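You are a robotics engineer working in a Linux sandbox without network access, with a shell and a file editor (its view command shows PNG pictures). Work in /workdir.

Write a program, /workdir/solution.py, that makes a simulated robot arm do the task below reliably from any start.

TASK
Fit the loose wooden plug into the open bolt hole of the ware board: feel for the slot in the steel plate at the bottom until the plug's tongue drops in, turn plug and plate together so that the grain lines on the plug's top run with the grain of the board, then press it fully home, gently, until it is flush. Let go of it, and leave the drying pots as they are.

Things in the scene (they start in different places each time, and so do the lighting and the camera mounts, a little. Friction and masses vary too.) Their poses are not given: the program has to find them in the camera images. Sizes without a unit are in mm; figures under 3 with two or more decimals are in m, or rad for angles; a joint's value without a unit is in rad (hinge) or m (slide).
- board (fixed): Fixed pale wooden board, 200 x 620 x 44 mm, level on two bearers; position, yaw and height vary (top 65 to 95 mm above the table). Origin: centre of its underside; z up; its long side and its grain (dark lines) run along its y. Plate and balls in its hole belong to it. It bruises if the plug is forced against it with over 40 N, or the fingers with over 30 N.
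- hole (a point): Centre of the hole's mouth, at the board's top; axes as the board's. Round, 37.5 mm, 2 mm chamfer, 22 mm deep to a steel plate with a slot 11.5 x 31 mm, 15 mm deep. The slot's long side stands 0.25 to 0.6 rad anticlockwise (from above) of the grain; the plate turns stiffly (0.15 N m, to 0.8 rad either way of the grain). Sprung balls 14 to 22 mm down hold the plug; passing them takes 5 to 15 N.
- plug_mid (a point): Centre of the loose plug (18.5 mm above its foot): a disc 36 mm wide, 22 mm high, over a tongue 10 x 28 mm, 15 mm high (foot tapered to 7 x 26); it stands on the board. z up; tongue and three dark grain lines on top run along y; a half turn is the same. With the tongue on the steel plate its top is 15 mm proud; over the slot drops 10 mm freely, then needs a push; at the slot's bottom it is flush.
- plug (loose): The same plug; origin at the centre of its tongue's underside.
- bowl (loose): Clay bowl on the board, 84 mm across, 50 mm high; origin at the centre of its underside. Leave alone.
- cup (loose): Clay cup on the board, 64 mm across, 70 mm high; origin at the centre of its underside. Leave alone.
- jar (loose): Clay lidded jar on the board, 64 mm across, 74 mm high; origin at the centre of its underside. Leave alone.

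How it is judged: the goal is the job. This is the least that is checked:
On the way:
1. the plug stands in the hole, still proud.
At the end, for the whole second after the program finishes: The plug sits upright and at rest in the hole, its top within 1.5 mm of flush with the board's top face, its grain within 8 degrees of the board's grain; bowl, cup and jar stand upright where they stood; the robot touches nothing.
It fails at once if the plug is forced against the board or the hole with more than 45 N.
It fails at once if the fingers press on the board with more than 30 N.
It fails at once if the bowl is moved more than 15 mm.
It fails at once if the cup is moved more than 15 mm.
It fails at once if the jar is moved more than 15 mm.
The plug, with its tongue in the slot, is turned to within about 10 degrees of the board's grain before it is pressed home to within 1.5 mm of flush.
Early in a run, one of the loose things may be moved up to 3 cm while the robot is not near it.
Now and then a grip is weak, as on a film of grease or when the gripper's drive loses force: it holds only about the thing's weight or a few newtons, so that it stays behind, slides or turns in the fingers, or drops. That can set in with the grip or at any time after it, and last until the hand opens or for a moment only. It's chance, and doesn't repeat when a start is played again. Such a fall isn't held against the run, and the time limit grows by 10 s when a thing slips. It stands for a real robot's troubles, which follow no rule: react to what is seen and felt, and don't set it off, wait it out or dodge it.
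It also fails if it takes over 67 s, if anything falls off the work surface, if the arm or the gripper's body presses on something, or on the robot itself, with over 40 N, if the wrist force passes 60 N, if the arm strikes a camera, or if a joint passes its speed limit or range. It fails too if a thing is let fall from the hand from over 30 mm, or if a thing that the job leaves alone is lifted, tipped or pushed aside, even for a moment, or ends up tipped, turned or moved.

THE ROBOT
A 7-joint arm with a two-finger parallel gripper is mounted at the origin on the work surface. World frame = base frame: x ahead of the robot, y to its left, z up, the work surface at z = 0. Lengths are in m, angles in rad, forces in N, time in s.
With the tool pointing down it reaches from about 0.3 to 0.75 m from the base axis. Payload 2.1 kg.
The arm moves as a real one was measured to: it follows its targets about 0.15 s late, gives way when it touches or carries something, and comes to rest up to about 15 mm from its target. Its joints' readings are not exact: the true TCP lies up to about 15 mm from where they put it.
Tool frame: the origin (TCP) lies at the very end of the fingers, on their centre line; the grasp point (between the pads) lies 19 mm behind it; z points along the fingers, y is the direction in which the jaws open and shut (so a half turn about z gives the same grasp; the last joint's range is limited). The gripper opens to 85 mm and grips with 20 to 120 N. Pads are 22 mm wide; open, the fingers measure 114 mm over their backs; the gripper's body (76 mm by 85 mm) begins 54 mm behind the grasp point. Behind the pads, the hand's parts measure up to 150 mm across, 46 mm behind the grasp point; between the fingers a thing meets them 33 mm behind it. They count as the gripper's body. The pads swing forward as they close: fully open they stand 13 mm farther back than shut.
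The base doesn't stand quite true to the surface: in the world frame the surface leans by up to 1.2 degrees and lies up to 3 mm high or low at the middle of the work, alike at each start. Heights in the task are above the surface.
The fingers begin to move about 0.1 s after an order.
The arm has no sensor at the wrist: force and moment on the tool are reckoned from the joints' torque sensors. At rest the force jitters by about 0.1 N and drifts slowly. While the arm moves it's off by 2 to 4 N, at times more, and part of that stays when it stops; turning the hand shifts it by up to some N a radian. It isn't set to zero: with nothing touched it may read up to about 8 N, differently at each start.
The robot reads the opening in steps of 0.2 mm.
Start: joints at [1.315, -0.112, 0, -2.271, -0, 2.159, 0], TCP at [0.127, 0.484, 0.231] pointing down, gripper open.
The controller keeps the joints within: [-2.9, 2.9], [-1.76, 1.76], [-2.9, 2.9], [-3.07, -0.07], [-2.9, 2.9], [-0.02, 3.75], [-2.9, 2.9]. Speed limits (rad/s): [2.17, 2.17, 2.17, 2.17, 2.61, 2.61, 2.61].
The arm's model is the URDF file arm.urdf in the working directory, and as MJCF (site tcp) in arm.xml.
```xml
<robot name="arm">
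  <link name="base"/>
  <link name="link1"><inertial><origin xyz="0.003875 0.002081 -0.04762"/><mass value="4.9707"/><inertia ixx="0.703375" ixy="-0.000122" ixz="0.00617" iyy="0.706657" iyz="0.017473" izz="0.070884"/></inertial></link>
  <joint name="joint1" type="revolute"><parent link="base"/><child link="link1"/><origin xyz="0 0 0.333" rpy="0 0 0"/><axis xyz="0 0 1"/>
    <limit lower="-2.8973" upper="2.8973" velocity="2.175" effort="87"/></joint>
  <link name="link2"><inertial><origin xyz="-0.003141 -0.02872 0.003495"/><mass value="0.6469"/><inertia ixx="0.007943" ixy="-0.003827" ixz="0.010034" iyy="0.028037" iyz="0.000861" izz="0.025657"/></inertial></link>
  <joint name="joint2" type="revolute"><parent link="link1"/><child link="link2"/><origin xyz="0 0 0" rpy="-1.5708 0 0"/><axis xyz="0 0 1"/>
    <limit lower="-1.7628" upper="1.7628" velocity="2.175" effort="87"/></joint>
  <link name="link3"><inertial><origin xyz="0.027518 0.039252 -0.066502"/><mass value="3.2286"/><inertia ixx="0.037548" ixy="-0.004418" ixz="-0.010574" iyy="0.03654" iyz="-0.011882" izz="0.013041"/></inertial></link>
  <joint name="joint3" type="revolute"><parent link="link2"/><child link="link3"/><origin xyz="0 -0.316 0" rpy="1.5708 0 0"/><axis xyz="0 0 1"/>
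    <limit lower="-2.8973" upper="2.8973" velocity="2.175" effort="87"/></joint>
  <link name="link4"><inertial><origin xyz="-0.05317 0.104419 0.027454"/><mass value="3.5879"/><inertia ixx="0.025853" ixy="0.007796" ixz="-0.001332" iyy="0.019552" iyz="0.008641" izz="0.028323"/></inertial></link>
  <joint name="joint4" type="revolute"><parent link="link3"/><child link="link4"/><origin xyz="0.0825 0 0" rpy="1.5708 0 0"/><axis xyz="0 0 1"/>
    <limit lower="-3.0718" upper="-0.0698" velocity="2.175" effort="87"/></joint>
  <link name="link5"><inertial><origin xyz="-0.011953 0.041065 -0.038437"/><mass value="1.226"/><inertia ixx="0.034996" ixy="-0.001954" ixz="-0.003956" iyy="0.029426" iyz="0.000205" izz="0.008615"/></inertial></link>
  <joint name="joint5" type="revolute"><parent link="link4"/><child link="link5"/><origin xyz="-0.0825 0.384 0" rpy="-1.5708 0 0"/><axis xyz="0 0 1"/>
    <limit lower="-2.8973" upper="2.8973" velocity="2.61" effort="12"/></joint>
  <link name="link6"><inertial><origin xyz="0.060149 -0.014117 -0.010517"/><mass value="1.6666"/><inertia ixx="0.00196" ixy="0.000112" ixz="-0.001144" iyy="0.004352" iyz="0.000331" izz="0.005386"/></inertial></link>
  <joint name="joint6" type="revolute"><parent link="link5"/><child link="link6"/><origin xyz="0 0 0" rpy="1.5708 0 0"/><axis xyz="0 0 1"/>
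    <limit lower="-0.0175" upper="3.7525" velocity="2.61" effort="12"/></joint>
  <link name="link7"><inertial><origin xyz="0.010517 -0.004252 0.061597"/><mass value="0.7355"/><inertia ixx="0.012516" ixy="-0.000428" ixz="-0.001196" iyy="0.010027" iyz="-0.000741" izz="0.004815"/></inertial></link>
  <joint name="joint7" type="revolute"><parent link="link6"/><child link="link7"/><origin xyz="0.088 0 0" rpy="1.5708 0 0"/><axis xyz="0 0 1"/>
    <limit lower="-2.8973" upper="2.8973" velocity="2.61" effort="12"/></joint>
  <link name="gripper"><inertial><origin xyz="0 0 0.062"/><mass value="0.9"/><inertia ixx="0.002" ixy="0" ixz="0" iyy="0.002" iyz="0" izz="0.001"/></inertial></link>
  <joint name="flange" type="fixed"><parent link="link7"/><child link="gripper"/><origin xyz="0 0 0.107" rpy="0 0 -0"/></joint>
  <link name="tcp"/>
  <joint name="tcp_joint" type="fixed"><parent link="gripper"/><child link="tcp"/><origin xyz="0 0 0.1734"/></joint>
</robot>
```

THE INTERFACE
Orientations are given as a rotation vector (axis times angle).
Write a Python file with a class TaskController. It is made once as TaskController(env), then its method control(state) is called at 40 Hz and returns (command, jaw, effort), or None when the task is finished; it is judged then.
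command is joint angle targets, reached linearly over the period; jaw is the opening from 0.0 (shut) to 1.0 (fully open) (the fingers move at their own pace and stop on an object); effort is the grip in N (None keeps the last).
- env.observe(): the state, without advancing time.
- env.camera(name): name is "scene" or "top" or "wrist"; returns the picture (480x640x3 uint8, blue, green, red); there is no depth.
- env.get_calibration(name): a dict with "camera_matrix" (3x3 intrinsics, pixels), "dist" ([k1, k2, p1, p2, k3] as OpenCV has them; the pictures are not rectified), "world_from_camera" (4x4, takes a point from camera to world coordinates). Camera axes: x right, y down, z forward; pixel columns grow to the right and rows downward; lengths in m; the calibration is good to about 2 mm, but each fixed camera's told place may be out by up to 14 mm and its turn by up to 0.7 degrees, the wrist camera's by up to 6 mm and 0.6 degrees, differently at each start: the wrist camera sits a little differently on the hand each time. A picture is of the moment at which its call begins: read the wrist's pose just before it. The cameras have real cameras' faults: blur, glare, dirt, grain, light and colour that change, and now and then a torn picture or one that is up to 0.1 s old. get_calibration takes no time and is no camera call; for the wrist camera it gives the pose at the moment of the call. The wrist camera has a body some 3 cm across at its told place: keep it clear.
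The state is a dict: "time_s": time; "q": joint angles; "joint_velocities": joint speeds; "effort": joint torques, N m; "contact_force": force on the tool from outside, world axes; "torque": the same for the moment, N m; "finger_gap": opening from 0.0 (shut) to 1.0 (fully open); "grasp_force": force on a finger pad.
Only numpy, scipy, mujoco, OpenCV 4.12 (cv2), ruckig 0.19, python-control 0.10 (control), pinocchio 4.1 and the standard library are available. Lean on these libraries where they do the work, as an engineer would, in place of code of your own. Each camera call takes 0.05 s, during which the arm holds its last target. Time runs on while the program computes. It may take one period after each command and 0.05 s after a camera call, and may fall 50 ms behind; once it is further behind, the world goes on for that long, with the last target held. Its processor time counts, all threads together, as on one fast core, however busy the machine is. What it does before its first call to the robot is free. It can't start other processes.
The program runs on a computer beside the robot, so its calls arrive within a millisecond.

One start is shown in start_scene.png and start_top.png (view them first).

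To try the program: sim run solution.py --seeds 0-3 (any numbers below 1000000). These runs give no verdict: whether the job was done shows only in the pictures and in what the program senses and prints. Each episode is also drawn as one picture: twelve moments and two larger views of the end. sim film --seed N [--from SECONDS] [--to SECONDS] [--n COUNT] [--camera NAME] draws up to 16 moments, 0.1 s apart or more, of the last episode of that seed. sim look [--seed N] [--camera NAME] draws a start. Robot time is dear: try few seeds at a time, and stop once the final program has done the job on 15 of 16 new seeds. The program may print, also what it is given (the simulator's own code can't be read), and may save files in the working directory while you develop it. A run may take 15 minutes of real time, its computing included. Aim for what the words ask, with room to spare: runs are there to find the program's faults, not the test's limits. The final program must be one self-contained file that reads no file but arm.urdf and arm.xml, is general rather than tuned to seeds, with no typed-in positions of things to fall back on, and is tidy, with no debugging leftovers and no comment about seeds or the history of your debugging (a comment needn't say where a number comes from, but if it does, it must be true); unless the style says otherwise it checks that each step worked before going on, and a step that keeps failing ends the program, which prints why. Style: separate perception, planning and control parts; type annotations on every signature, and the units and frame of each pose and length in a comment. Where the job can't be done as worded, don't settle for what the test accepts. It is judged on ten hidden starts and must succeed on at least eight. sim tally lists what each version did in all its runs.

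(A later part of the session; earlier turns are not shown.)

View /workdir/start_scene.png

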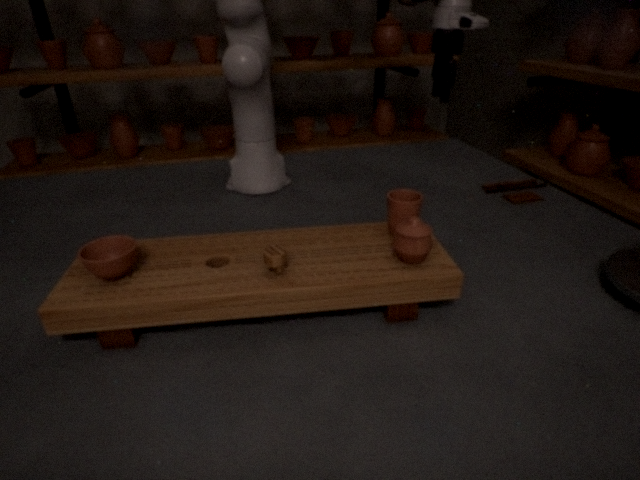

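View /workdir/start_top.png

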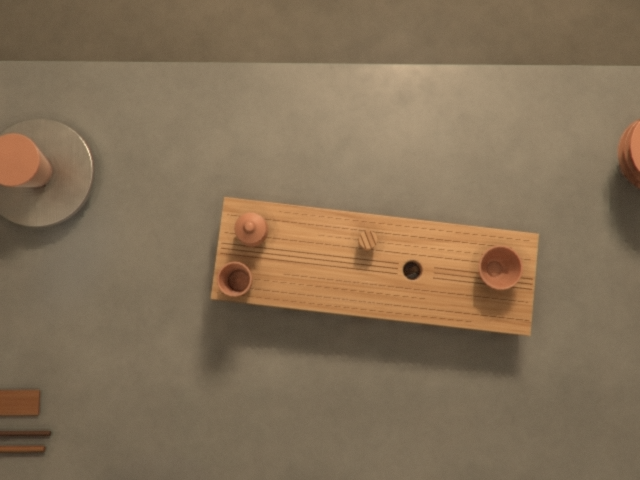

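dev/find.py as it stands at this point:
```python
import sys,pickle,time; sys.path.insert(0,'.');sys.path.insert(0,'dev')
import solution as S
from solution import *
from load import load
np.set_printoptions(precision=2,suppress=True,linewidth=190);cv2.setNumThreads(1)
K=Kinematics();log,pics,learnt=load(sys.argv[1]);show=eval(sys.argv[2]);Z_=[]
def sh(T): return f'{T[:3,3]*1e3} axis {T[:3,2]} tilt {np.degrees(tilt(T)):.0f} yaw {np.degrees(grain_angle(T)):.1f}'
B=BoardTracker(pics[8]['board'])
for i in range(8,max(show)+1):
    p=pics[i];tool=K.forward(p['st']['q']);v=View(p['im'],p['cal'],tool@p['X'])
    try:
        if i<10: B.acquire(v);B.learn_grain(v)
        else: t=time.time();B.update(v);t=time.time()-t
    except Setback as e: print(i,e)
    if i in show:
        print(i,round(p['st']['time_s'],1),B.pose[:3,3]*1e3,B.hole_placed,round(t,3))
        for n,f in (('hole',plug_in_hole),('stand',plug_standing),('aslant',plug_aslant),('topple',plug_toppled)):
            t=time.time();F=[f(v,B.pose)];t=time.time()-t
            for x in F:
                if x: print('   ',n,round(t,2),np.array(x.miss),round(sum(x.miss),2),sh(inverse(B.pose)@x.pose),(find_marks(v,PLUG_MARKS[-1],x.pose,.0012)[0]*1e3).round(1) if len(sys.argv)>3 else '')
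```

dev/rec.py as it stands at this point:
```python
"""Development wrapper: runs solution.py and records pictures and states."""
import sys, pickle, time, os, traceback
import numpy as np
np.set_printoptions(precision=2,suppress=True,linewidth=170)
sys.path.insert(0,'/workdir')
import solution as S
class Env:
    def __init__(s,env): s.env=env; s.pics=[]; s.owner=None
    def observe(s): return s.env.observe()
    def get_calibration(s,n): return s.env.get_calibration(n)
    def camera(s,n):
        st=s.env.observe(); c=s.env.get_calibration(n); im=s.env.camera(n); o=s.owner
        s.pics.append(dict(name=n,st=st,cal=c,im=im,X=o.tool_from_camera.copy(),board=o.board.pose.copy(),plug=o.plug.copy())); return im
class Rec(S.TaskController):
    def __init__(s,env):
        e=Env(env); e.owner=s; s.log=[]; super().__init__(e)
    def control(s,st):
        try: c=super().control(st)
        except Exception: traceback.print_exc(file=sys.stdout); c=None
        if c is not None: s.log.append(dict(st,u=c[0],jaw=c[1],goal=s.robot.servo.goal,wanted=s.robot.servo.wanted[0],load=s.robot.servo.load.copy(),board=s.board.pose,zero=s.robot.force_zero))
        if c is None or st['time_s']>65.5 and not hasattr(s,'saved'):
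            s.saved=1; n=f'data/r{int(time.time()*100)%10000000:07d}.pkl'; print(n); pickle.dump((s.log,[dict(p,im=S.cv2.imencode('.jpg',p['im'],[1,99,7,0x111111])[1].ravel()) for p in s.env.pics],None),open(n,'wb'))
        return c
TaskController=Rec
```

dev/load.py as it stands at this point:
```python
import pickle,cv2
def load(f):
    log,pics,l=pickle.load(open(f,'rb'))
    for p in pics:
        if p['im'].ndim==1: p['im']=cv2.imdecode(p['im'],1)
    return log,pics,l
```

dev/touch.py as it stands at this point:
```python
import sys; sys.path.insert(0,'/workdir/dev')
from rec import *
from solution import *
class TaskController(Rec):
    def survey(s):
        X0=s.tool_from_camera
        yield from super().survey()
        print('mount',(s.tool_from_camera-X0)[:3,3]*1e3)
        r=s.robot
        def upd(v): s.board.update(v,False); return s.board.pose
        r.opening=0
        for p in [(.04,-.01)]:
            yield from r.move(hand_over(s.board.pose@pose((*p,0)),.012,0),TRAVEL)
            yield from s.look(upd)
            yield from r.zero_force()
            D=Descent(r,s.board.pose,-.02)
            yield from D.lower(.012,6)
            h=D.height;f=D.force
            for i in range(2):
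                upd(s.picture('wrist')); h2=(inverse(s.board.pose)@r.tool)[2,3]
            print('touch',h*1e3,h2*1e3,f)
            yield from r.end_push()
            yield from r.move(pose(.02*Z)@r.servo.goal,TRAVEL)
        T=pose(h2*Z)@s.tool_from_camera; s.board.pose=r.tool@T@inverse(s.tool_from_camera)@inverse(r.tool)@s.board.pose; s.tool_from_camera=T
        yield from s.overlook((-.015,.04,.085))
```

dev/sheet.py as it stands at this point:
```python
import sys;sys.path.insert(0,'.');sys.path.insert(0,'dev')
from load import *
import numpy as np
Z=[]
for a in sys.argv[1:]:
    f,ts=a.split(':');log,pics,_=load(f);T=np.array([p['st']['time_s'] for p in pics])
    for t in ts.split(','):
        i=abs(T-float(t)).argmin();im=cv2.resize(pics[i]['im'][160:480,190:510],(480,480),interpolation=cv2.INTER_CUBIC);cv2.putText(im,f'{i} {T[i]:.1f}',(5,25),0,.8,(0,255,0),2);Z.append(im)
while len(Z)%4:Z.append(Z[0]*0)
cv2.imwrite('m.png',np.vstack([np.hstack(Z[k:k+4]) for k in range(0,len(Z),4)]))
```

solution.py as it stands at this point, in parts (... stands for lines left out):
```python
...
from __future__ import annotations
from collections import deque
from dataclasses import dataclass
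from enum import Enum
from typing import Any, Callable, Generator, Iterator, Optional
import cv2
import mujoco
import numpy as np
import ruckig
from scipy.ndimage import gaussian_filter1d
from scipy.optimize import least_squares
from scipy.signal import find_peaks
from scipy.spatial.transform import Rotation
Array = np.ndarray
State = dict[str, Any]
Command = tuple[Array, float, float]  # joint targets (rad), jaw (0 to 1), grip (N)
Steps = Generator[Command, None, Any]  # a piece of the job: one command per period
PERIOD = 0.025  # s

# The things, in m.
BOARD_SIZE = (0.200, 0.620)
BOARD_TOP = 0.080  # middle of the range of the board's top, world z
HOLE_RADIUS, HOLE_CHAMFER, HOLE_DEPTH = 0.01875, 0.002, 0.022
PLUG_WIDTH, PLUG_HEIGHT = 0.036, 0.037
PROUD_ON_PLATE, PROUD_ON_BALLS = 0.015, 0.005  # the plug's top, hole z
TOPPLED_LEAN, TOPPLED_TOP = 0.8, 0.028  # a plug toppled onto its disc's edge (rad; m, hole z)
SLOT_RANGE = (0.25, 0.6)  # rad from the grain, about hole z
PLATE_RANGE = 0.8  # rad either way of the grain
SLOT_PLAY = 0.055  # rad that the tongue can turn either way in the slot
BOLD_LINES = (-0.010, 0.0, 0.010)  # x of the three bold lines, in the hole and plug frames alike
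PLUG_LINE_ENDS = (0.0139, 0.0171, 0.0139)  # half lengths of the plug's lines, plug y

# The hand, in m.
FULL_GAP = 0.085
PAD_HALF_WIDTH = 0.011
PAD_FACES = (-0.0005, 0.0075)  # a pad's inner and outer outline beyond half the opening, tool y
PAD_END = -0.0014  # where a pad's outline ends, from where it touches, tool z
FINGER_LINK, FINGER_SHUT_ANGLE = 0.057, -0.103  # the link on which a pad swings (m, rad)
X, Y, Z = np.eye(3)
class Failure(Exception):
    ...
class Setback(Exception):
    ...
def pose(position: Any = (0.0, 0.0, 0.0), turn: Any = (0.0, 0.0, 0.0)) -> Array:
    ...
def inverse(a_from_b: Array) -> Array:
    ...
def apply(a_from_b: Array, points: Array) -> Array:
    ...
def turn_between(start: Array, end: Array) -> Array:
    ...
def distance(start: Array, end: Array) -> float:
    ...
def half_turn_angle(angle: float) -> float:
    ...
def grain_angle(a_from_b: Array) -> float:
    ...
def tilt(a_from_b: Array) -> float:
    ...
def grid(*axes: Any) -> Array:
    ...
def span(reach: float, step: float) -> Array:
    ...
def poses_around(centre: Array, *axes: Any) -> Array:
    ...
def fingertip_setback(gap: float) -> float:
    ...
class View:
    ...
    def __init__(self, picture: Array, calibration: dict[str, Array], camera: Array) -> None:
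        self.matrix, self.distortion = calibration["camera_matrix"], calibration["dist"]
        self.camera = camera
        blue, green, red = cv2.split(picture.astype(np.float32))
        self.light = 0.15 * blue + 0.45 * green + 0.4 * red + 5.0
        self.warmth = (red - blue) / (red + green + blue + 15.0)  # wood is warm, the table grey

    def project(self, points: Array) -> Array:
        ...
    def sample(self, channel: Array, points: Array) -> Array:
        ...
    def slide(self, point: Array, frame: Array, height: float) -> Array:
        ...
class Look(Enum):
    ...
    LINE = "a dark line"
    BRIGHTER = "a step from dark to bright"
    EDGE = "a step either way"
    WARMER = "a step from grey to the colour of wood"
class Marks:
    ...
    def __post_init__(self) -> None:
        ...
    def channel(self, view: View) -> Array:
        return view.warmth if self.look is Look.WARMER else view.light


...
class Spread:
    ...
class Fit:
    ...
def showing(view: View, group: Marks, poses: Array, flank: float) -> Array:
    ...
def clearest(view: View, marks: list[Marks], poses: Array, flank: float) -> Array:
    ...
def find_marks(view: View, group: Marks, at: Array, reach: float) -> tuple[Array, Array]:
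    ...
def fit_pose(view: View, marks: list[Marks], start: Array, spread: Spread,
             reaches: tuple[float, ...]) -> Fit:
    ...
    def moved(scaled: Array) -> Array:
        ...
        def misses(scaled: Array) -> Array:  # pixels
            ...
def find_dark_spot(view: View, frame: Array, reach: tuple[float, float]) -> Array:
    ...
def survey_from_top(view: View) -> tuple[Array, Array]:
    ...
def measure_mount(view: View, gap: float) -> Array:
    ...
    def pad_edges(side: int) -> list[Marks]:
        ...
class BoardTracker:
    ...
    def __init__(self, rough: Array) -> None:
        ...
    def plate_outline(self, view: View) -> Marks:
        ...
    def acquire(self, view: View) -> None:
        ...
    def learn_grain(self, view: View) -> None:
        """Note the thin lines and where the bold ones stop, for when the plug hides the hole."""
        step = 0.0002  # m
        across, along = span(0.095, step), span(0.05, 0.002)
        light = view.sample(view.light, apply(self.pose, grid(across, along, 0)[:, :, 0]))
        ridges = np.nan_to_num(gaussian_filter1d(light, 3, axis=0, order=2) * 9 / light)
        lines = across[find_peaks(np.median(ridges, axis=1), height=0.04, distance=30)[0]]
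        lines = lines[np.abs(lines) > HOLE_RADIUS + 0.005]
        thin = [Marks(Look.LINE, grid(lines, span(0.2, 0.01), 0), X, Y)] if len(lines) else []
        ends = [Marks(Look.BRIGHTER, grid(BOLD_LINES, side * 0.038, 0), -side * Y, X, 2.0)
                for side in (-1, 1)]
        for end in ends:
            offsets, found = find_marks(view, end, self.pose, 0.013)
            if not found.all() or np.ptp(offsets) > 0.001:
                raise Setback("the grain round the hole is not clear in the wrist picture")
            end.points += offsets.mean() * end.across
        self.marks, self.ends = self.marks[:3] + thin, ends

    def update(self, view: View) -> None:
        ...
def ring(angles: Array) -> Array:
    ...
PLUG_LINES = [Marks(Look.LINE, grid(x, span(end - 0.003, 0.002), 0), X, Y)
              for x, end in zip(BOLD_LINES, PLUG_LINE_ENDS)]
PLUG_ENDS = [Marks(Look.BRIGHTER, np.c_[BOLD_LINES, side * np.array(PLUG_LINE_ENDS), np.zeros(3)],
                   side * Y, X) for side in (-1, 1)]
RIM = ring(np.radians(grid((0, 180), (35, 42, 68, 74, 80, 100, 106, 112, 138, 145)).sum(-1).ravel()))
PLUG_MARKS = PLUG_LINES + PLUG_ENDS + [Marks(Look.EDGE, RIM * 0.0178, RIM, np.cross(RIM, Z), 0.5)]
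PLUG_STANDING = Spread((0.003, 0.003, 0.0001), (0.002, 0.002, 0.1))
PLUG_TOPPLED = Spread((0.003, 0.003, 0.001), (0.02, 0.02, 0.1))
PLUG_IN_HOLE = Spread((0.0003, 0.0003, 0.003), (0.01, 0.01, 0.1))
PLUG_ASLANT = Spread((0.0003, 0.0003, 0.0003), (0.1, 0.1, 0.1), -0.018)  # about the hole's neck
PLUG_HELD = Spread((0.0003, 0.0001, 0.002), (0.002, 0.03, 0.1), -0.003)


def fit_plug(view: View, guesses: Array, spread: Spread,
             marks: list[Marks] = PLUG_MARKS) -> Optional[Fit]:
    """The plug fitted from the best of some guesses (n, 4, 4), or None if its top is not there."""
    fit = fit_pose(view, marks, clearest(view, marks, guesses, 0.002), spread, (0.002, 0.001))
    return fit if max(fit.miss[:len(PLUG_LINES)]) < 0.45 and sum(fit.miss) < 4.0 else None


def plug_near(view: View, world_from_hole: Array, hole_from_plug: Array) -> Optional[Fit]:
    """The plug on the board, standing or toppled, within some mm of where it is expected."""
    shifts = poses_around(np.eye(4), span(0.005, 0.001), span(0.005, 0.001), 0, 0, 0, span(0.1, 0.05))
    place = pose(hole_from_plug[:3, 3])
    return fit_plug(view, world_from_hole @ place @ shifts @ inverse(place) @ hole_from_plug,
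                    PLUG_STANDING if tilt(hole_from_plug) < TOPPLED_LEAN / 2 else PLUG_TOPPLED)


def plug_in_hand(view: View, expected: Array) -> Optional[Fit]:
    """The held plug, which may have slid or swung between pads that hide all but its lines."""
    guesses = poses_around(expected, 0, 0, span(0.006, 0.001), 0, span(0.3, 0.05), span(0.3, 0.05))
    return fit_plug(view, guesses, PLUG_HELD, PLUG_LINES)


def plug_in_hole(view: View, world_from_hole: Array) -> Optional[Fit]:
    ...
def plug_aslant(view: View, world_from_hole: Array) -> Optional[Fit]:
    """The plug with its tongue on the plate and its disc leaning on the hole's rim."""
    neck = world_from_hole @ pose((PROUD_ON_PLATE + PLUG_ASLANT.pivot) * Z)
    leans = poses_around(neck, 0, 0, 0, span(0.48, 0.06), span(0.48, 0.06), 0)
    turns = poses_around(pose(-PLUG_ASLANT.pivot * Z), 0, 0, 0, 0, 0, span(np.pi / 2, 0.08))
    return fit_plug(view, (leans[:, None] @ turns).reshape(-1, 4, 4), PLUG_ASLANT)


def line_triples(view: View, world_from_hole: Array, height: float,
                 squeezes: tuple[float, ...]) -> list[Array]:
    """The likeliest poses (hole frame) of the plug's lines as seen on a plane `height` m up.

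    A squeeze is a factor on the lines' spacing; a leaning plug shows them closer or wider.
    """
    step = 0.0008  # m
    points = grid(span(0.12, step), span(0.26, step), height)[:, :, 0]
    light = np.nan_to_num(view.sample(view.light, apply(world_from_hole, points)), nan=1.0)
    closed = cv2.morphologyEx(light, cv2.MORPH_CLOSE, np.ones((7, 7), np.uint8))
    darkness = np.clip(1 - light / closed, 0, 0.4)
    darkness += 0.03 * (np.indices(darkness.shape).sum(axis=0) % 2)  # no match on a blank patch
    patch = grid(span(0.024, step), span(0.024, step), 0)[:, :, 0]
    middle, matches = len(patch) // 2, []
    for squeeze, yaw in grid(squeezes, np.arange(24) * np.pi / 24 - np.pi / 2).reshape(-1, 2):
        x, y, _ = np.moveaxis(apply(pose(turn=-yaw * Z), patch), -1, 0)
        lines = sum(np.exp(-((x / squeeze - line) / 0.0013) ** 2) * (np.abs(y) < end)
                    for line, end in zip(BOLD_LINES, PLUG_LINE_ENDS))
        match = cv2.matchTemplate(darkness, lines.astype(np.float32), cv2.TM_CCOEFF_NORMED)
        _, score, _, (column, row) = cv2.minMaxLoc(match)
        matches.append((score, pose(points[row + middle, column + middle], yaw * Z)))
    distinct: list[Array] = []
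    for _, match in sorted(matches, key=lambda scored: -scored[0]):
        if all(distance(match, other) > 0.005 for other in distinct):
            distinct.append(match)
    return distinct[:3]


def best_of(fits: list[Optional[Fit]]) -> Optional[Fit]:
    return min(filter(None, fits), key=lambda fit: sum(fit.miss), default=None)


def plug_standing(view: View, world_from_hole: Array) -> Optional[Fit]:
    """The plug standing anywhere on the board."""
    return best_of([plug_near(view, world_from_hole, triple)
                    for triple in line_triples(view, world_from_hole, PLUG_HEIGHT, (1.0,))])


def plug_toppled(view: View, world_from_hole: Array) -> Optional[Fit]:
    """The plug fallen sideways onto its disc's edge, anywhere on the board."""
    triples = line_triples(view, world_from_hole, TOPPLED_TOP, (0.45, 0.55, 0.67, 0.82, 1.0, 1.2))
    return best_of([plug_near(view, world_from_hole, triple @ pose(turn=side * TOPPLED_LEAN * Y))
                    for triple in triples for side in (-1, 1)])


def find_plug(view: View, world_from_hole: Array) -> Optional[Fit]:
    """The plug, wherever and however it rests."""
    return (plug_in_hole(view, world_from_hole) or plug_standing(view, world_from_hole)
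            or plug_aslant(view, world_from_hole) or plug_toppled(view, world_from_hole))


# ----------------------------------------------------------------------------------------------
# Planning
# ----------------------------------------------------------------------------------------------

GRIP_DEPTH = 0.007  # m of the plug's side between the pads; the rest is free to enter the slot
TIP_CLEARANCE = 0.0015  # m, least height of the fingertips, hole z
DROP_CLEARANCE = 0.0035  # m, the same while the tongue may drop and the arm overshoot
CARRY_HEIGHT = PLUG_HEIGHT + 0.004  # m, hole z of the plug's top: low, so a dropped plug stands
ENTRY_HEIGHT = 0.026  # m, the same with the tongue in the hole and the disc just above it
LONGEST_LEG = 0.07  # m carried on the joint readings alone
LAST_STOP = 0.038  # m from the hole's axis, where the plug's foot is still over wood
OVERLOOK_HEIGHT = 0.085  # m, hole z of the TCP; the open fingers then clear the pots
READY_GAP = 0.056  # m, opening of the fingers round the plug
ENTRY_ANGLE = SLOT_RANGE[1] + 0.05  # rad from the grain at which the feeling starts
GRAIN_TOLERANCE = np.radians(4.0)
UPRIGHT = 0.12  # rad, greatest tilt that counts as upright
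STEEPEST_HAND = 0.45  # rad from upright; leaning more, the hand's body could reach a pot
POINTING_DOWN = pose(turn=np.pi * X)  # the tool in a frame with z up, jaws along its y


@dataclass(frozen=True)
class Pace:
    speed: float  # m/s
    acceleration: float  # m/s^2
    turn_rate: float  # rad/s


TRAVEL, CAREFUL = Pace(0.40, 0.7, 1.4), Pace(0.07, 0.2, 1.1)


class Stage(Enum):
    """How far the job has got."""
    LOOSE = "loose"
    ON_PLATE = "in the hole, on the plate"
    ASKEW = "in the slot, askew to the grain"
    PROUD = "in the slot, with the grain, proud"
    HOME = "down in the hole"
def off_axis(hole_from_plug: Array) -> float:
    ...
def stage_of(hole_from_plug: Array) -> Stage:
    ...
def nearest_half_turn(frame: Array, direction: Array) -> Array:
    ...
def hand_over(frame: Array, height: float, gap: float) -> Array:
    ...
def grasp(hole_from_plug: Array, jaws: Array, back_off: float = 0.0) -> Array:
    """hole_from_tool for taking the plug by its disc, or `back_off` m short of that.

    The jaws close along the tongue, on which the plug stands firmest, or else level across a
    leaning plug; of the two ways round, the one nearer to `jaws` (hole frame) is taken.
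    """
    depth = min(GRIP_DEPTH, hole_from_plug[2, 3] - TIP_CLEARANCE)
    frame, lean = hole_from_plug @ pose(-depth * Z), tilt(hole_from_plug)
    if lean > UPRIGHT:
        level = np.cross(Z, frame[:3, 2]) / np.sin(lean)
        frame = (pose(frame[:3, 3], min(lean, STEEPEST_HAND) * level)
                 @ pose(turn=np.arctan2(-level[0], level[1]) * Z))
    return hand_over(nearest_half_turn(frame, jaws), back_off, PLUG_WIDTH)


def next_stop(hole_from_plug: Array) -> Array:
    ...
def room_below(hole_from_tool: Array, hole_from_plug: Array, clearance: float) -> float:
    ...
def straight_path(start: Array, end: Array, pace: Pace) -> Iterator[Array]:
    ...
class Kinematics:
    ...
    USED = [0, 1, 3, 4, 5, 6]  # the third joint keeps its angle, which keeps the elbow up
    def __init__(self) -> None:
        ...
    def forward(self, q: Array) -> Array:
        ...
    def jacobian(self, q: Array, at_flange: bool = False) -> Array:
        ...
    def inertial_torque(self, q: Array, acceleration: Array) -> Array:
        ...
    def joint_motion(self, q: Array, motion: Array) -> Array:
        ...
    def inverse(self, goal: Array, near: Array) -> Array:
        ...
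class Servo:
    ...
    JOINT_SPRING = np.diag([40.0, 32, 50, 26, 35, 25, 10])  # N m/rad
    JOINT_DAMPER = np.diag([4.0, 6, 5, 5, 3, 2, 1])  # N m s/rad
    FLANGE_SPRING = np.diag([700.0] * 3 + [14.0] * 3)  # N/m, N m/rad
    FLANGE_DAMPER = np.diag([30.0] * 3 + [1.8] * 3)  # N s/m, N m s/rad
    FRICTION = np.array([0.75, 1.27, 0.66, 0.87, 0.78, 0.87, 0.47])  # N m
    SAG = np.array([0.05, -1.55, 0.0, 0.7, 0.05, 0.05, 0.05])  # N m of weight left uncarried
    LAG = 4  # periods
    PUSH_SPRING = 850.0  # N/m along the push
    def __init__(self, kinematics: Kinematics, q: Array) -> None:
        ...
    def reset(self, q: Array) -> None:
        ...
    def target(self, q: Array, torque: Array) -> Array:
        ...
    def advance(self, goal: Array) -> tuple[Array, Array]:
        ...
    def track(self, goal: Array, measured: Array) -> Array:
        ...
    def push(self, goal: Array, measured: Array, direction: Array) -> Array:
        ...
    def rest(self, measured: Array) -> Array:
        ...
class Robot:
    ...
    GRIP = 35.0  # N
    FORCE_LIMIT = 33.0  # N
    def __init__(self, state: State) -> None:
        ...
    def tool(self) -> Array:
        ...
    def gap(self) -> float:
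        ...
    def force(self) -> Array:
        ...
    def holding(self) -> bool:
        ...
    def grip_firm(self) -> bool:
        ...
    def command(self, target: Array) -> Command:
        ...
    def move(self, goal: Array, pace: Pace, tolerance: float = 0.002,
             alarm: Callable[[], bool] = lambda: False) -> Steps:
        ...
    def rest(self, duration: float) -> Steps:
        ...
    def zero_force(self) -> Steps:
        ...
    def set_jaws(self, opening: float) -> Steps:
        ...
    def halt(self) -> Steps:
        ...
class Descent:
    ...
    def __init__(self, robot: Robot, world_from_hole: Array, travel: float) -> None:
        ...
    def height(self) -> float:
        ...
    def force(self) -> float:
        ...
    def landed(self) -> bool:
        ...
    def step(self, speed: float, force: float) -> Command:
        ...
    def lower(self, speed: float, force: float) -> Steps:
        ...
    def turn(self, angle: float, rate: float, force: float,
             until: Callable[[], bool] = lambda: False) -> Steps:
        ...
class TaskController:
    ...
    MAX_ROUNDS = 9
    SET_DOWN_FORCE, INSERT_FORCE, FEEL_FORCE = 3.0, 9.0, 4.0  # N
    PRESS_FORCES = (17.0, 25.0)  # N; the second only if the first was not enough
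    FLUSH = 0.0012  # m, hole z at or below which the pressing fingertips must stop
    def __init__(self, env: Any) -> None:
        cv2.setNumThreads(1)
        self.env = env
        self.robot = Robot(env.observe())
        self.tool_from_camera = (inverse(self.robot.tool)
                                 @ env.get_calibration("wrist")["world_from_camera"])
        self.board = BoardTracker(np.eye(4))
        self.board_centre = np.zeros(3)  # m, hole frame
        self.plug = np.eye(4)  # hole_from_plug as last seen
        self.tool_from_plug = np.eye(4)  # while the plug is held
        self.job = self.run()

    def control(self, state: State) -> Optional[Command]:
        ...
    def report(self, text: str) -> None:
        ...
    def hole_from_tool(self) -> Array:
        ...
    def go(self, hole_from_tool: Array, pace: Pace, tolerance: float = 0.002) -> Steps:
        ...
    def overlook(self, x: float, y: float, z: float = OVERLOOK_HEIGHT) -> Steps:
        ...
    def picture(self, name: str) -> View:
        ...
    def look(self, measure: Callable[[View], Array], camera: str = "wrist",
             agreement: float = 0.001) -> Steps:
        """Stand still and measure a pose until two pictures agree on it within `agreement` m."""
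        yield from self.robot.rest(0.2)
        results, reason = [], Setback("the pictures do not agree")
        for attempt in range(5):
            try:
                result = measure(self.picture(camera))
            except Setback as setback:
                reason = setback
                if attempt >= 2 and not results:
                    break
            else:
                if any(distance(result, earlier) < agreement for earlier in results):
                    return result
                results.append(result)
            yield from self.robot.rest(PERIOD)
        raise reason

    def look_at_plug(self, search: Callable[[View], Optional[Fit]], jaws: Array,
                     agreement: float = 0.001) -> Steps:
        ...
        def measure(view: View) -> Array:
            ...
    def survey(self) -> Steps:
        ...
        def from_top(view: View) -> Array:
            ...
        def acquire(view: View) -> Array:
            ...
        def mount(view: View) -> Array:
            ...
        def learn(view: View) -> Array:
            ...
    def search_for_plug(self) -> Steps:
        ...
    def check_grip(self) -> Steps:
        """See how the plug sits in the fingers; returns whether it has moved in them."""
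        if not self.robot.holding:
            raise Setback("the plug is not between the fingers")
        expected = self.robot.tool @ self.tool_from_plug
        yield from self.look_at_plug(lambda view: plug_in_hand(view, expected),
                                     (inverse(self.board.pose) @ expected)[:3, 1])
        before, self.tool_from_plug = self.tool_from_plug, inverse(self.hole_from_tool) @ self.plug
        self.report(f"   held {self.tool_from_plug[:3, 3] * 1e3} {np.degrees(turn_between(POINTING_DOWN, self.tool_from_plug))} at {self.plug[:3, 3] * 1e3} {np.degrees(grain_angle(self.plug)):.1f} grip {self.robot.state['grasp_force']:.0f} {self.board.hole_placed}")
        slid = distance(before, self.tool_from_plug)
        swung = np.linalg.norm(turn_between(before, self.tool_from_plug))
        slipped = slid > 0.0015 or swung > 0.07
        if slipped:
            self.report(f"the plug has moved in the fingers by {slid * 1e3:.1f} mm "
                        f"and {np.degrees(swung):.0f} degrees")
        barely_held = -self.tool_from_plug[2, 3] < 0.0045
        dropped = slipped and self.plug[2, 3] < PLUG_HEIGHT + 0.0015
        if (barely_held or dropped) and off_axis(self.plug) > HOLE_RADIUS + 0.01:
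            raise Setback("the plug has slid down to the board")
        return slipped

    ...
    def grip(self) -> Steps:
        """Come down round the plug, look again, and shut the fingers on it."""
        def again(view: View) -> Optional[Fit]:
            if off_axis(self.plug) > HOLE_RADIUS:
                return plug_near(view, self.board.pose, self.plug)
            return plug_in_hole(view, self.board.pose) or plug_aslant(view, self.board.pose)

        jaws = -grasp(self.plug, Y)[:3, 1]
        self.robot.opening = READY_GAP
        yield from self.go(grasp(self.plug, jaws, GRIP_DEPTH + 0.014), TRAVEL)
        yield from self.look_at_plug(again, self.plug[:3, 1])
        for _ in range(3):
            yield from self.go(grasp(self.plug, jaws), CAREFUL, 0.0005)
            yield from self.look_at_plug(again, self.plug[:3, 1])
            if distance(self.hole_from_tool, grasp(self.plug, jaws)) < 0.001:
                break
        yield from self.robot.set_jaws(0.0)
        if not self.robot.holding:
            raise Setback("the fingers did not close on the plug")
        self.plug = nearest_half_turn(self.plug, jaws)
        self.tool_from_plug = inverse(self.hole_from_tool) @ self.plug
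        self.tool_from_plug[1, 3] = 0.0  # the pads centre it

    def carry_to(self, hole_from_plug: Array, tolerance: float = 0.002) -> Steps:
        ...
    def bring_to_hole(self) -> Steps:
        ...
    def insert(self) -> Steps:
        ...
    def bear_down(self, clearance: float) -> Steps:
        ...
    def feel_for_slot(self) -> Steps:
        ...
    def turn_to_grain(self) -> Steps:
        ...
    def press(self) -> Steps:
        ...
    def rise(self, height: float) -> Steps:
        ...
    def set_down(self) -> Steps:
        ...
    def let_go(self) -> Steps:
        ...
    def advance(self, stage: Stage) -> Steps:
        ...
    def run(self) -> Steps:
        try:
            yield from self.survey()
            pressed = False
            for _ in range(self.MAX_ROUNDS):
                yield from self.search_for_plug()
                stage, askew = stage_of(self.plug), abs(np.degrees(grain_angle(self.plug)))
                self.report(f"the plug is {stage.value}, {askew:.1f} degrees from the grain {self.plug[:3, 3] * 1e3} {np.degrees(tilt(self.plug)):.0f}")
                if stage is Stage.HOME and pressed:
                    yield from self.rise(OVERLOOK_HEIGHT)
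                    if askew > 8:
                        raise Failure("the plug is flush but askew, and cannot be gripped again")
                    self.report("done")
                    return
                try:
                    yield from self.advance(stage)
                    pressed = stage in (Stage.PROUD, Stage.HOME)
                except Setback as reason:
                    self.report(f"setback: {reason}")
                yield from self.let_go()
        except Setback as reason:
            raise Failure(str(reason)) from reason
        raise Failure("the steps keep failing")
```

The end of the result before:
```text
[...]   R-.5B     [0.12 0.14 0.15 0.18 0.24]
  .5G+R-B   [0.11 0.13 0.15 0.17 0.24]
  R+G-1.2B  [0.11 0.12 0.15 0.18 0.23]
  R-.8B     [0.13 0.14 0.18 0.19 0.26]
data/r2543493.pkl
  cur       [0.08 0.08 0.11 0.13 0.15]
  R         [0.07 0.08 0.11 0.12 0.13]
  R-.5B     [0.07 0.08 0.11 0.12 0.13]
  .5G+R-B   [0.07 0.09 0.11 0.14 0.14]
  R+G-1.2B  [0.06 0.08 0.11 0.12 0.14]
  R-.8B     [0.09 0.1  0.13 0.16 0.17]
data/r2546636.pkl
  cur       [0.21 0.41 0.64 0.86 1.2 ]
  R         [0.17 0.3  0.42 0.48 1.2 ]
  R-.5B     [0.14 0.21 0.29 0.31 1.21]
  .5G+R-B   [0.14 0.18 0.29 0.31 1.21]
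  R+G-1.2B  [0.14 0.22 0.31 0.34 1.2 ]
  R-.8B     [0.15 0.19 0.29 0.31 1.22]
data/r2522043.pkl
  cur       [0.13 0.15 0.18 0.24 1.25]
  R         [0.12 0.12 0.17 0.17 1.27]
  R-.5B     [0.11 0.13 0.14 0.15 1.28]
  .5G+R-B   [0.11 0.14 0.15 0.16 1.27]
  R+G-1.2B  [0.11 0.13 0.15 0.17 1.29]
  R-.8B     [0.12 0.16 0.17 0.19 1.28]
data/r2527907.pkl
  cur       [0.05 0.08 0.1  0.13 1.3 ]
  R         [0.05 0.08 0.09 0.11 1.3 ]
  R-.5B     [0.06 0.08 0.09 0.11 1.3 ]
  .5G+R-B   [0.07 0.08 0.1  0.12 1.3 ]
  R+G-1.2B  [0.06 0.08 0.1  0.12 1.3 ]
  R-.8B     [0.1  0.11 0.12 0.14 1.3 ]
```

```bash
cd /workdir; python - <<'E'
s=open('solution.py').read()
def rep(a,b):
    global s
    assert s.count(a)==1,a
    s=s.replace(a,b)
rep('''        self.warmth = (red''','''        self.tan = np.maximum(red + 0.4 * green - 0.8 * blue, 0) + 5.0  # little changed by glare
        self.warmth = (red''')
rep("        return view.warmth if self.look is Look.WARMER else view.light","        return {Look.LINE: view.tan, Look.WARMER: view.warmth}.get(self.look, view.light)")
rep('''        light = view.sample(view.light, apply(self.pose, grid(across, along, 0)[:, :, 0]))
        ridges = np.nan_to_num(gaussian_filter1d(light, 3, axis=0, order=2) * 9 / light)''','''        tan = view.sample(view.tan, apply(self.pose, grid(across, along, 0)[:, :, 0]))
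        ridges = np.nan_to_num(gaussian_filter1d(tan, 3, axis=0, order=2) * 9 / tan)''')
rep('''    light = np.nan_to_num(view.sample(view.light, apply(world_from_hole, points)), nan=1.0)
    closed = cv2.morphologyEx(light, cv2.MORPH_CLOSE, np.ones((7, 7), np.uint8))
    darkness = np.clip(1 - light / closed, 0, 0.4)
''','''    tan = np.nan_to_num(view.sample(view.tan, apply(world_from_hole, points)), nan=1.0)
    closed = cv2.morphologyEx(tan, cv2.MORPH_CLOSE, np.ones((7, 7), np.uint8))
    darkness = np.clip(1 - tan / closed, 0, 0.4) * (closed > 0.3 * np.percentile(closed, 90))
''')
rep("    return fit if max(fit.miss[:len(PLUG_LINES)]) < 0.45 and sum(fit.miss) < 4.0 else None","""    _, middling, worst = sorted(fit.miss[:len(PLUG_LINES)])
    return fit if middling < 0.35 and worst < 0.8 and sum(fit.miss) < 4.0 else None""")
rep("    shifts = poses_around(np.eye(4), span(0.005, 0.001), span(0.005, 0.001), 0, 0, 0, span(0.1, 0.05))","    shifts = poses_around(np.eye(4), span(0.004, 0.001), span(0.011, 0.001), 0, 0, 0,\n                          span(0.1, 0.05))")
rep("np.radians(4.0)","np.radians(4.5)")
rep('''        self.tool_from_plug = np.eye(4)  # while the plug is held
''','''        self.tool_from_plug = np.eye(4)  # as last seen, while the plug is held
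        self.as_gripped = np.eye(4)  # tool_from_plug when it was gripped, or last slipped
''')
rep("expected = self.robot.tool @ self.tool_from_plug","expected = self.robot.tool @ self.as_gripped")
rep("        before, self.tool_from_plug = self.tool_from_plug, inverse(self.hole_from_tool) @ self.plug","        self.tool_from_plug = inverse(self.hole_from_tool) @ self.plug")
rep("distance(before, self","distance(self.as_gripped, self")
rep("turn_between(before, self","turn_between(self.as_gripped, self")
rep('''        if slipped:
''','''        if slipped:
            self.as_gripped = self.tool_from_plug
''')
rep('''the pads centre it
''','''the pads centre it
        self.as_gripped = self.tool_from_plug
''')
rep("slid > 0.0015 or","slid > 0.002 or")
rep("if attempt >= 2 and not results:","if attempt > 0 and not results:")
rep('''{askew:.1f} degrees from the grain {self''','''{np.degrees(grain_angle(self.plug)):.1f} degrees from the grain {self''')
open('solution.py','w').write(s)
E
export OMP_NUM_THREADS=1; python dev/find.py data/r2471390.pkl 10,12,14,23,50 | cut -c1-170; python dev/find.py data/r2472150.pkl 10,12,14,35; python dev/find.py data/r2546636.pkl 10,12,31,36,39,42
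cat > dev/topple.py <<'E'
import sys; sys.path.insert(0,'/workdir/dev')
from rec import *
from solution import *
class TaskController(Rec):
    """Topples the plug once, to test the recovery."""
    done=False
    def bring_to_hole(s):
        if not s.done:
            s.done=True
            yield from s.carry_to(pose(.003*Z)@s.plug)
            sg=1 if s.plug[1,3]*1e4%2<1 else -1
            yield from s.robot.move(s.board.pose@s.plug@pose(turn=sg*.3*Y)@inverse(s.tool_from_plug),CAREFUL)
            yield from s.robot.set_jaws(READY_GAP)
            raise Setback(f'TEST topple {sg}')
        yield from super().bring_to_hole()
E
sim run dev/topple.py --seeds 3-4
```

```text
10 6.6 [ 557.64 -109.51   73.58] True 0.057
12 8.8 [ 559.01 -108.63   72.36] True 0.049
    stand 0.18 [0.08 0.04 0.13 0.73 0.7  0.81] 2.5 [ 28.09 153.38  37.01] axis [-0. -0.  1.] tilt 0 yaw 39.5 
14 10.1 [ 558.52 -108.18   72.09] True 0.057
    stand 0.18 [0.1  0.05 0.12 1.05 0.87 0.81] 3.0 [ 28.1  153.35  37.01] axis [-0. -0.  1.] tilt 0 yaw 39.6 
23 17.7 [ 556.53 -110.19   71.55] True 0.058
    aslant 0.16 [0.07 0.06 0.13 1.3  0.16 0.62] 2.34 [-4.47 -2.89 14.24] axis [-0.25 -0.16  0.95] tilt 17 yaw 40.1 
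    topple 0.65 [0.11 0.39 0.2  1.03 0.63 1.  ] 3.37 [-7.67 -8.66 27.97] axis [-0.55 -0.47  0.7 ] tilt 46 yaw 40.8 
50 30.6 [ 556.25 -109.91   71.74] True 0.055
    aslant 0.19 [0.18 0.04 0.18 0.84 0.82 0.59] 2.66 [-4.75 -2.64 14.2 ] axis [-0.27 -0.15  0.95] tilt 18 yaw 39.6 
10 6.4 [600.81   0.31  77.66] True 0.056
    stand 0.2 [0.05 0.05 0.05 0.19 0.22 0.9 ] 1.45 [-17.42 118.63  37.  ] axis [-0.  0.  1.] tilt 0 yaw -15.8 
12 8.2 [600.33   3.84  78.92] True 0.058
    stand 0.2 [0.07 0.06 0.06 1.14 0.66 0.88] 2.87 [-17.57 118.46  37.  ] axis [ 0. -0.  1.] tilt 0 yaw -15.7 
14 9.5 [599.97   4.34  78.45] True 0.056
    stand 0.2 [0.05 0.06 0.06 0.97 0.41 1.07] 2.61 [-17.45 118.71  37.  ] axis [ 0. -0.  1.] tilt 0 yaw -15.7 
35 25.9 [600.2   -0.8   75.86] True 0.053
    aslant 0.18 [0.14 0.05 0.09 0.67 0.17 0.81] 1.93 [-3.33 -4.38 14.08] axis [-0.18 -0.24  0.95] tilt 18 yaw 52.4 
    topple 0.69 [0.15 0.36 0.19 0.73 1.1  0.88] 3.42 [-9.58 -7.09 28.12] axis [-0.44 -0.57  0.7 ] tilt 46 yaw 52.1 
10 7.3 [ 550.52 -119.75   93.4 ] True 0.068
    stand 0.19 [0.2  0.04 0.12 0.87 0.39 1.14] 2.75 [-36.56 119.49  36.99] axis [-0.  0.  1.] tilt 0 yaw -58.6 
    topple 0.7 [0.14 0.55 0.17 1.3  0.48 1.3 ] 3.94 [ -7.16 -44.47  27.95] axis [-0.72  0.04  0.7 ] tilt 46 yaw -0.7 
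12 9.5 [ 550.62 -115.36   95.12] True 0.06
    stand 0.19 [0.18 0.07 0.09 0.46 0.31 1.01] 2.12 [-36.71 119.69  36.99] axis [ 0. -0.  1.] tilt 0 yaw -58.7 
31 24.3 [ 547.88 -120.33   91.6 ] True 0.057
    hole 0.03 [0.22 0.13 0.08 0.11 0.49 1.08] 2.1 [ 0.    0.01 15.35] axis [0. 0. 1.] tilt 0 yaw 37.1 
    aslant 0.18 [0.18 0.16 0.04 0.87 0.98 0.92] 3.15 [ 0.34 -0.21 15.09] axis [ 0.02 -0.02  1.  ] tilt 1 yaw 38.0 
36 30.7 [ 549.68 -121.36   92.98] True 0.056
    hole 0.03 [0.1  0.04 0.04 0.23 0.26 0.71] 1.37 [ 0.02  0.   15.12] axis [ 0. -0.  1.] tilt 0 yaw 37.0 
    aslant 0.16 [0.09 0.05 0.04 0.24 0.14 0.73] 1.28 [ 0.08 -0.04 14.98] axis [ 0.01 -0.01  1.  ] tilt 0 yaw 37.0 
    topple 0.59 [0.03 0.27 0.2  0.88 1.3  1.3 ] 3.97 [ -77.11 -102.63   27.75] axis [-0.72  0.    0.69] tilt 46 yaw -0.1 
39 32.4 [ 547.89 -120.39   91.57] True 0.055
    hole 0.03 [0.07 0.1  0.12 0.11 0.6  1.04] 2.04 [ 0.03 -0.   15.29] axis [0. 0. 1.] tilt 0 yaw 37.0 
    aslant 0.16 [0.08 0.11 0.05 0.39 0.85 0.96] 2.43 [ 0.24 -0.07 15.05] axis [ 0.01 -0.01  1.  ] tilt 1 yaw 37.6 
42 34.2 [ 547.47 -119.77   91.29] True 0.061
    hole 0.03 [0.14 0.26 0.33 0.43 0.7  1.07] 2.94 [ 0.03 -0.   15.15] axis [0. 0. 1.] tilt 0 yaw 37.3 
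    aslant 0.19 [0.09 0.31 0.19 0.54 1.06 0.99] 3.2 [ 0.27 -0.16 14.98] axis [ 0.02 -0.01  1.  ] tilt 1 yaw 38.1 
seed 3: ran (33.21 s, 11.46 s of it while the program computed)
  peaks (forces smoothed over 0.04 s; joint_speed as a share of its limit): {'wrist_N': 3.22, 'joint_speed': 0.85}
  printed:
      7.7 s  the plug is loose, -58.6 degrees from the grain [-36.59 119.52  36.99] 0
     12.3 s     held [-0.9   0.09 -7.7 ] [-0.01 -0.91  0.17] at [-37.36 122.11  40.23] -58.9 grip 35 False
     13.9 s  setback: TEST topple -1
     30.9 s  giving up: the plug is lost: the plug is not where it was looked for
    data/r2562460.pkl
seed 4: ran (30.1 s, 9.03 s of it while the program computed)
  peaks (forces smoothed over 0.04 s; joint_speed as a share of its limit): {'wrist_N': 2.57, 'joint_speed': 0.8}
  printed:
      7.6 s  the plug is loose, -55.9 degrees from the grain [  9.38 116.04  37.  ] 0
     12.2 s     held [-0.67 -0.1  -7.77] [ 0.02  0.14 -0.02] at [  9.49 121.73  39.72] -56.2 grip 35 False
     13.6 s  setback: TEST topple -1
     27.7 s  giving up: the plug is lost: the plug is not where it was looked for
    data/r2561502.pkl
seed 3 drawn, picture: /workdir/pics/film_16_3.png
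seed 4 drawn, picture: /workdir/pics/film_16_4.png
2 run
```

```bash
cd /workdir; cat > dev/full.py <<'E'
import sys;sys.path.insert(0,'.');sys.path.insert(0,'dev')
from load import *
import numpy as np
Z=[]
for a in sys.argv[1:]:
    f,ts=a.split(':');log,pics,_=load(f);T=np.array([p['st']['time_s'] for p in pics])
    for t in ts.split(','):
        i=abs(T-float(t)).argmin();im=pics[i]['im'].copy();cv2.putText(im,f'{i} {T[i]:.1f}',(5,25),0,.8,(0,255,0),2);Z.append(im)
while len(Z)%3:Z.append(Z[0]*0)
cv2.imwrite('m.png',np.vstack([np.hstack(Z[k:k+3]) for k in range(0,len(Z),3)]))
E
python dev/full.py data/r2562460.pkl:15,21,25 data/r2561502.pkl:15,20,24; sim film --seed 3 --from 13.2 --to 15.0 --n 16 --camera wrist
```

View /workdir/m.png

```text
picture: /workdir/pics/part_3_3.png
```

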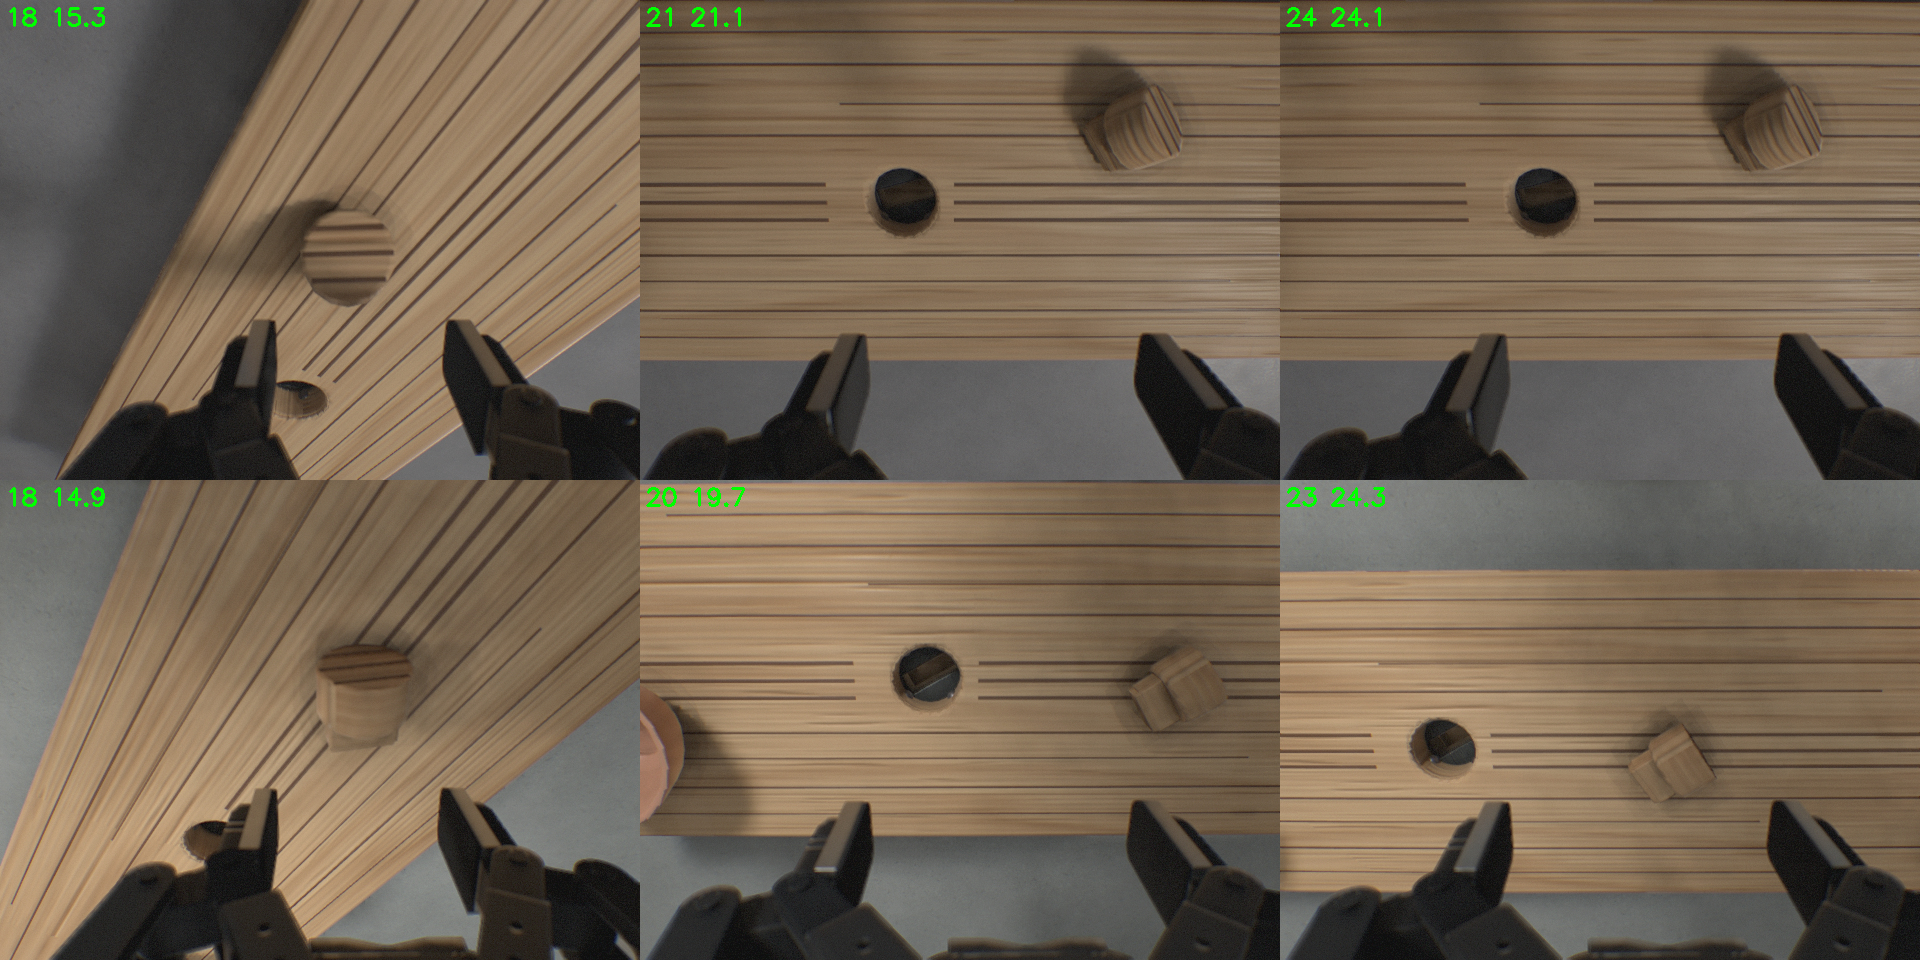

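```bash
cd /workdir; python - <<'E'
import sys;sys.path.insert(0,'dev')
from load import *
import numpy as np
np.set_printoptions(precision=2,suppress=True,linewidth=170)
for f in ('data/r2562460.pkl','data/r2542631.pkl'):
    log,_,_=load(f);v=np.array([l['joint_velocities'] for l in log]);t=np.array([l['time_s'] for l in log]);print(abs(v).max(0),t[abs(v).argmax(0)])
s=open('solution.py').read()
def rep(a,b):
    global s
    assert s.count(a)==1,a
    s=s.replace(a,b)
def block(a,b,new):
    global s
    i=s.index(a);j=s.index(b,i) if b else len(s);s=s[:i]+new+s[j:]
block('TOPPLED_LEAN,','SLOT_RANGE =','')
block('PLUG_TOPPLED =','PLUG_IN_HOLE =','')
block('def plug_near','def plug_in_hand','''def plug_near(view: View, world_from_hole: Array, hole_from_plug: Array) -> Optional[Fit]:
    """The plug standing on the board within some mm of where it is expected."""
    places = poses_around(pose((*hole_from_plug[:2, 3], PLUG_HEIGHT)),
                          span(0.004, 0.001), span(0.011, 0.001), 0, 0, 0, span(0.1, 0.05))
    return fit_plug(view, world_from_hole @ places @ pose(turn=grain_angle(hole_from_plug) * Z),
                    PLUG_STANDING)


''')
block('def line_triples','# -----','''def plug_standing(view: View, world_from_hole: Array) -> Optional[Fit]:
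    """The plug standing anywhere on the board, found by matching its three lines."""
    step = 0.0008  # m
    points = grid(span(0.12, step), span(0.26, step), PLUG_HEIGHT)[:, :, 0]
    tan = np.nan_to_num(view.sample(view.tan, apply(world_from_hole, points)), nan=1.0)
    closed = cv2.morphologyEx(tan, cv2.MORPH_CLOSE, np.ones((7, 7), np.uint8))
    darkness = np.clip(1 - tan / closed, 0, 0.4) * (closed > 0.3 * np.percentile(closed, 90))
    darkness += 0.03 * (np.indices(darkness.shape).sum(axis=0) % 2)  # no match on a blank patch
    patch = grid(span(0.024, step), span(0.024, step), 0)[:, :, 0]
    middle, matches = len(patch) // 2, []
    for yaw in np.linspace(0, np.pi, 24, endpoint=False):
        x, y, _ = np.moveaxis(apply(pose(turn=-yaw * Z), patch), -1, 0)
        lines = sum(np.exp(-((x - line) / 0.0013) ** 2) * (np.abs(y) < end)
                    for line, end in zip(BOLD_LINES, PLUG_LINE_ENDS))
        match = cv2.matchTemplate(darkness, lines.astype(np.float32), cv2.TM_CCOEFF_NORMED)
        _, score, _, (column, row) = cv2.minMaxLoc(match)
        matches.append((score, pose(points[row + middle, column + middle], yaw * Z)))
    matches.sort(key=lambda scored: -scored[0])
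    fits = [plug_near(view, world_from_hole, guess) for _, guess in matches[:3]]
    return min(filter(None, fits), key=lambda fit: sum(fit.miss), default=None)


def find_plug(view: View, world_from_hole: Array) -> Optional[Fit]:
    """The plug in the hole or standing on the board; one that has fallen over is not found."""
    return (plug_in_hole(view, world_from_hole) or plug_standing(view, world_from_hole)
            or plug_aslant(view, world_from_hole))


''')
block('STEEPEST_HAND =','POINTING_DOWN =','')
rep("min(lean, STEEPEST_HAND) * level","lean * level")
rep("Pace(0.40, 0.7, 1.4)","Pace(0.40, 0.7, 1.1)")
open('solution.py','w').write(s)
E
cat > dev/drop.py <<'E'
import sys; sys.path.insert(0,'/workdir/dev')
from rec import *
from solution import *
class TaskController(Rec):
    """Drops the plug into the hole off centre once, to test the recovery."""
    done=False
    def insert(s):
        if not s.done:
            s.done=True
            a=s.plug[0,3]*1e6%6.28
            yield from s.robot.move(s.board.pose@pose((.005*np.cos(a),.005*np.sin(a),0))@s.plug@inverse(s.tool_from_plug),CAREFUL)
            yield from s.robot.set_jaws(READY_GAP)
            raise Setback(f'TEST drop {a}')
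        yield from super().insert()
E
sim run dev/drop.py --seeds 6-8 | grep -v "   held"
```

```text
[1.04 0.65 0.01 0.69 1.43 0.54 2.23] [ 1.57  2.25 13.19  2.27 12.87 19.24 19.04]
[1.01 0.62 0.   0.67 0.04 0.48 1.53] [ 1.55  2.2   1.68  2.23 26.13  3.92  8.46]
seed 6: ran (46.31 s, 3.18 s of it while the program computed)
  peaks (forces smoothed over 0.04 s; joint_speed as a share of its limit): {'wrist_N': 20.13, 'joint_speed': 0.62}
  printed:
      7.7 s  the plug is loose, -29.3 degrees from the grain [ 43.6  133.59  37.  ] 0
     19.2 s  setback: TEST drop 0.5269644264136799
     21.2 s  the plug is loose, -10.6 degrees from the grain [-5.31  0.39 14.13] 17
     32.3 s  the plug is in the hole, 16.0 mm proud
     34.0 s  the tongue dropped in, 29 degrees from the grain
     37.8 s  the plug is in the slot, with the grain, proud, -2.0 degrees from the grain [-0.03 -0.16  4.6 ] 0
     42.1 s  pressed with 20 N to -0.9 mm
     43.9 s  the plug is down in the hole, -0.1 degrees from the grain [ 0.03  0.01 -0.01] 0
     44.9 s  done
    data/r2575504.pkl
seed 7: ran (30.79 s, 3.87 s of it while the program computed)
  peaks (forces smoothed over 0.04 s; joint_speed as a share of its limit): {'wrist_N': 2.49, 'joint_speed': 0.43}
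  printed:
      7.4 s  the plug is loose, 55.2 degrees from the grain [-18.   150.66  37.  ] 0
     20.2 s  setback: TEST drop 3.337979637132703
     29.0 s  giving up: the plug is lost: the plug is not where it was looked for
    data/r2573210.pkl
seed 8: ran (38.62 s, 1.07 s of it while the program computed)
  peaks (forces smoothed over 0.04 s; joint_speed as a share of its limit): {'wrist_N': 19.77, 'joint_speed': 0.43}
  printed:
      7.4 s  the plug is loose, -21.9 degrees from the grain [ 33.06 116.93  37.  ] 0
     17.4 s  setback: TEST drop 1.761875380580026
     18.9 s  the plug is in the hole, on the plate, -24.1 degrees from the grain [-0.04  0.06 13.7 ] 0
     26.1 s  the tongue dropped in, 31 degrees from the grain
     30.2 s  the plug is in the slot, with the grain, proud, 1.3 degrees from the grain [-0.07 -0.09  4.74] 0
     34.4 s  pressed with 20 N to -1.0 mm
     36.2 s  the plug is down in the hole, 4.7 degrees from the grain [-0.01  0.04 -0.13] 0
     37.2 s  done
    data/r2573846.pkl
seed 6 drawn, picture: /workdir/pics/film_19_6.png
seed 7 drawn, picture: /workdir/pics/film_19_7.png
seed 8 drawn, picture: /workdir/pics/film_19_8.png
3 run
```

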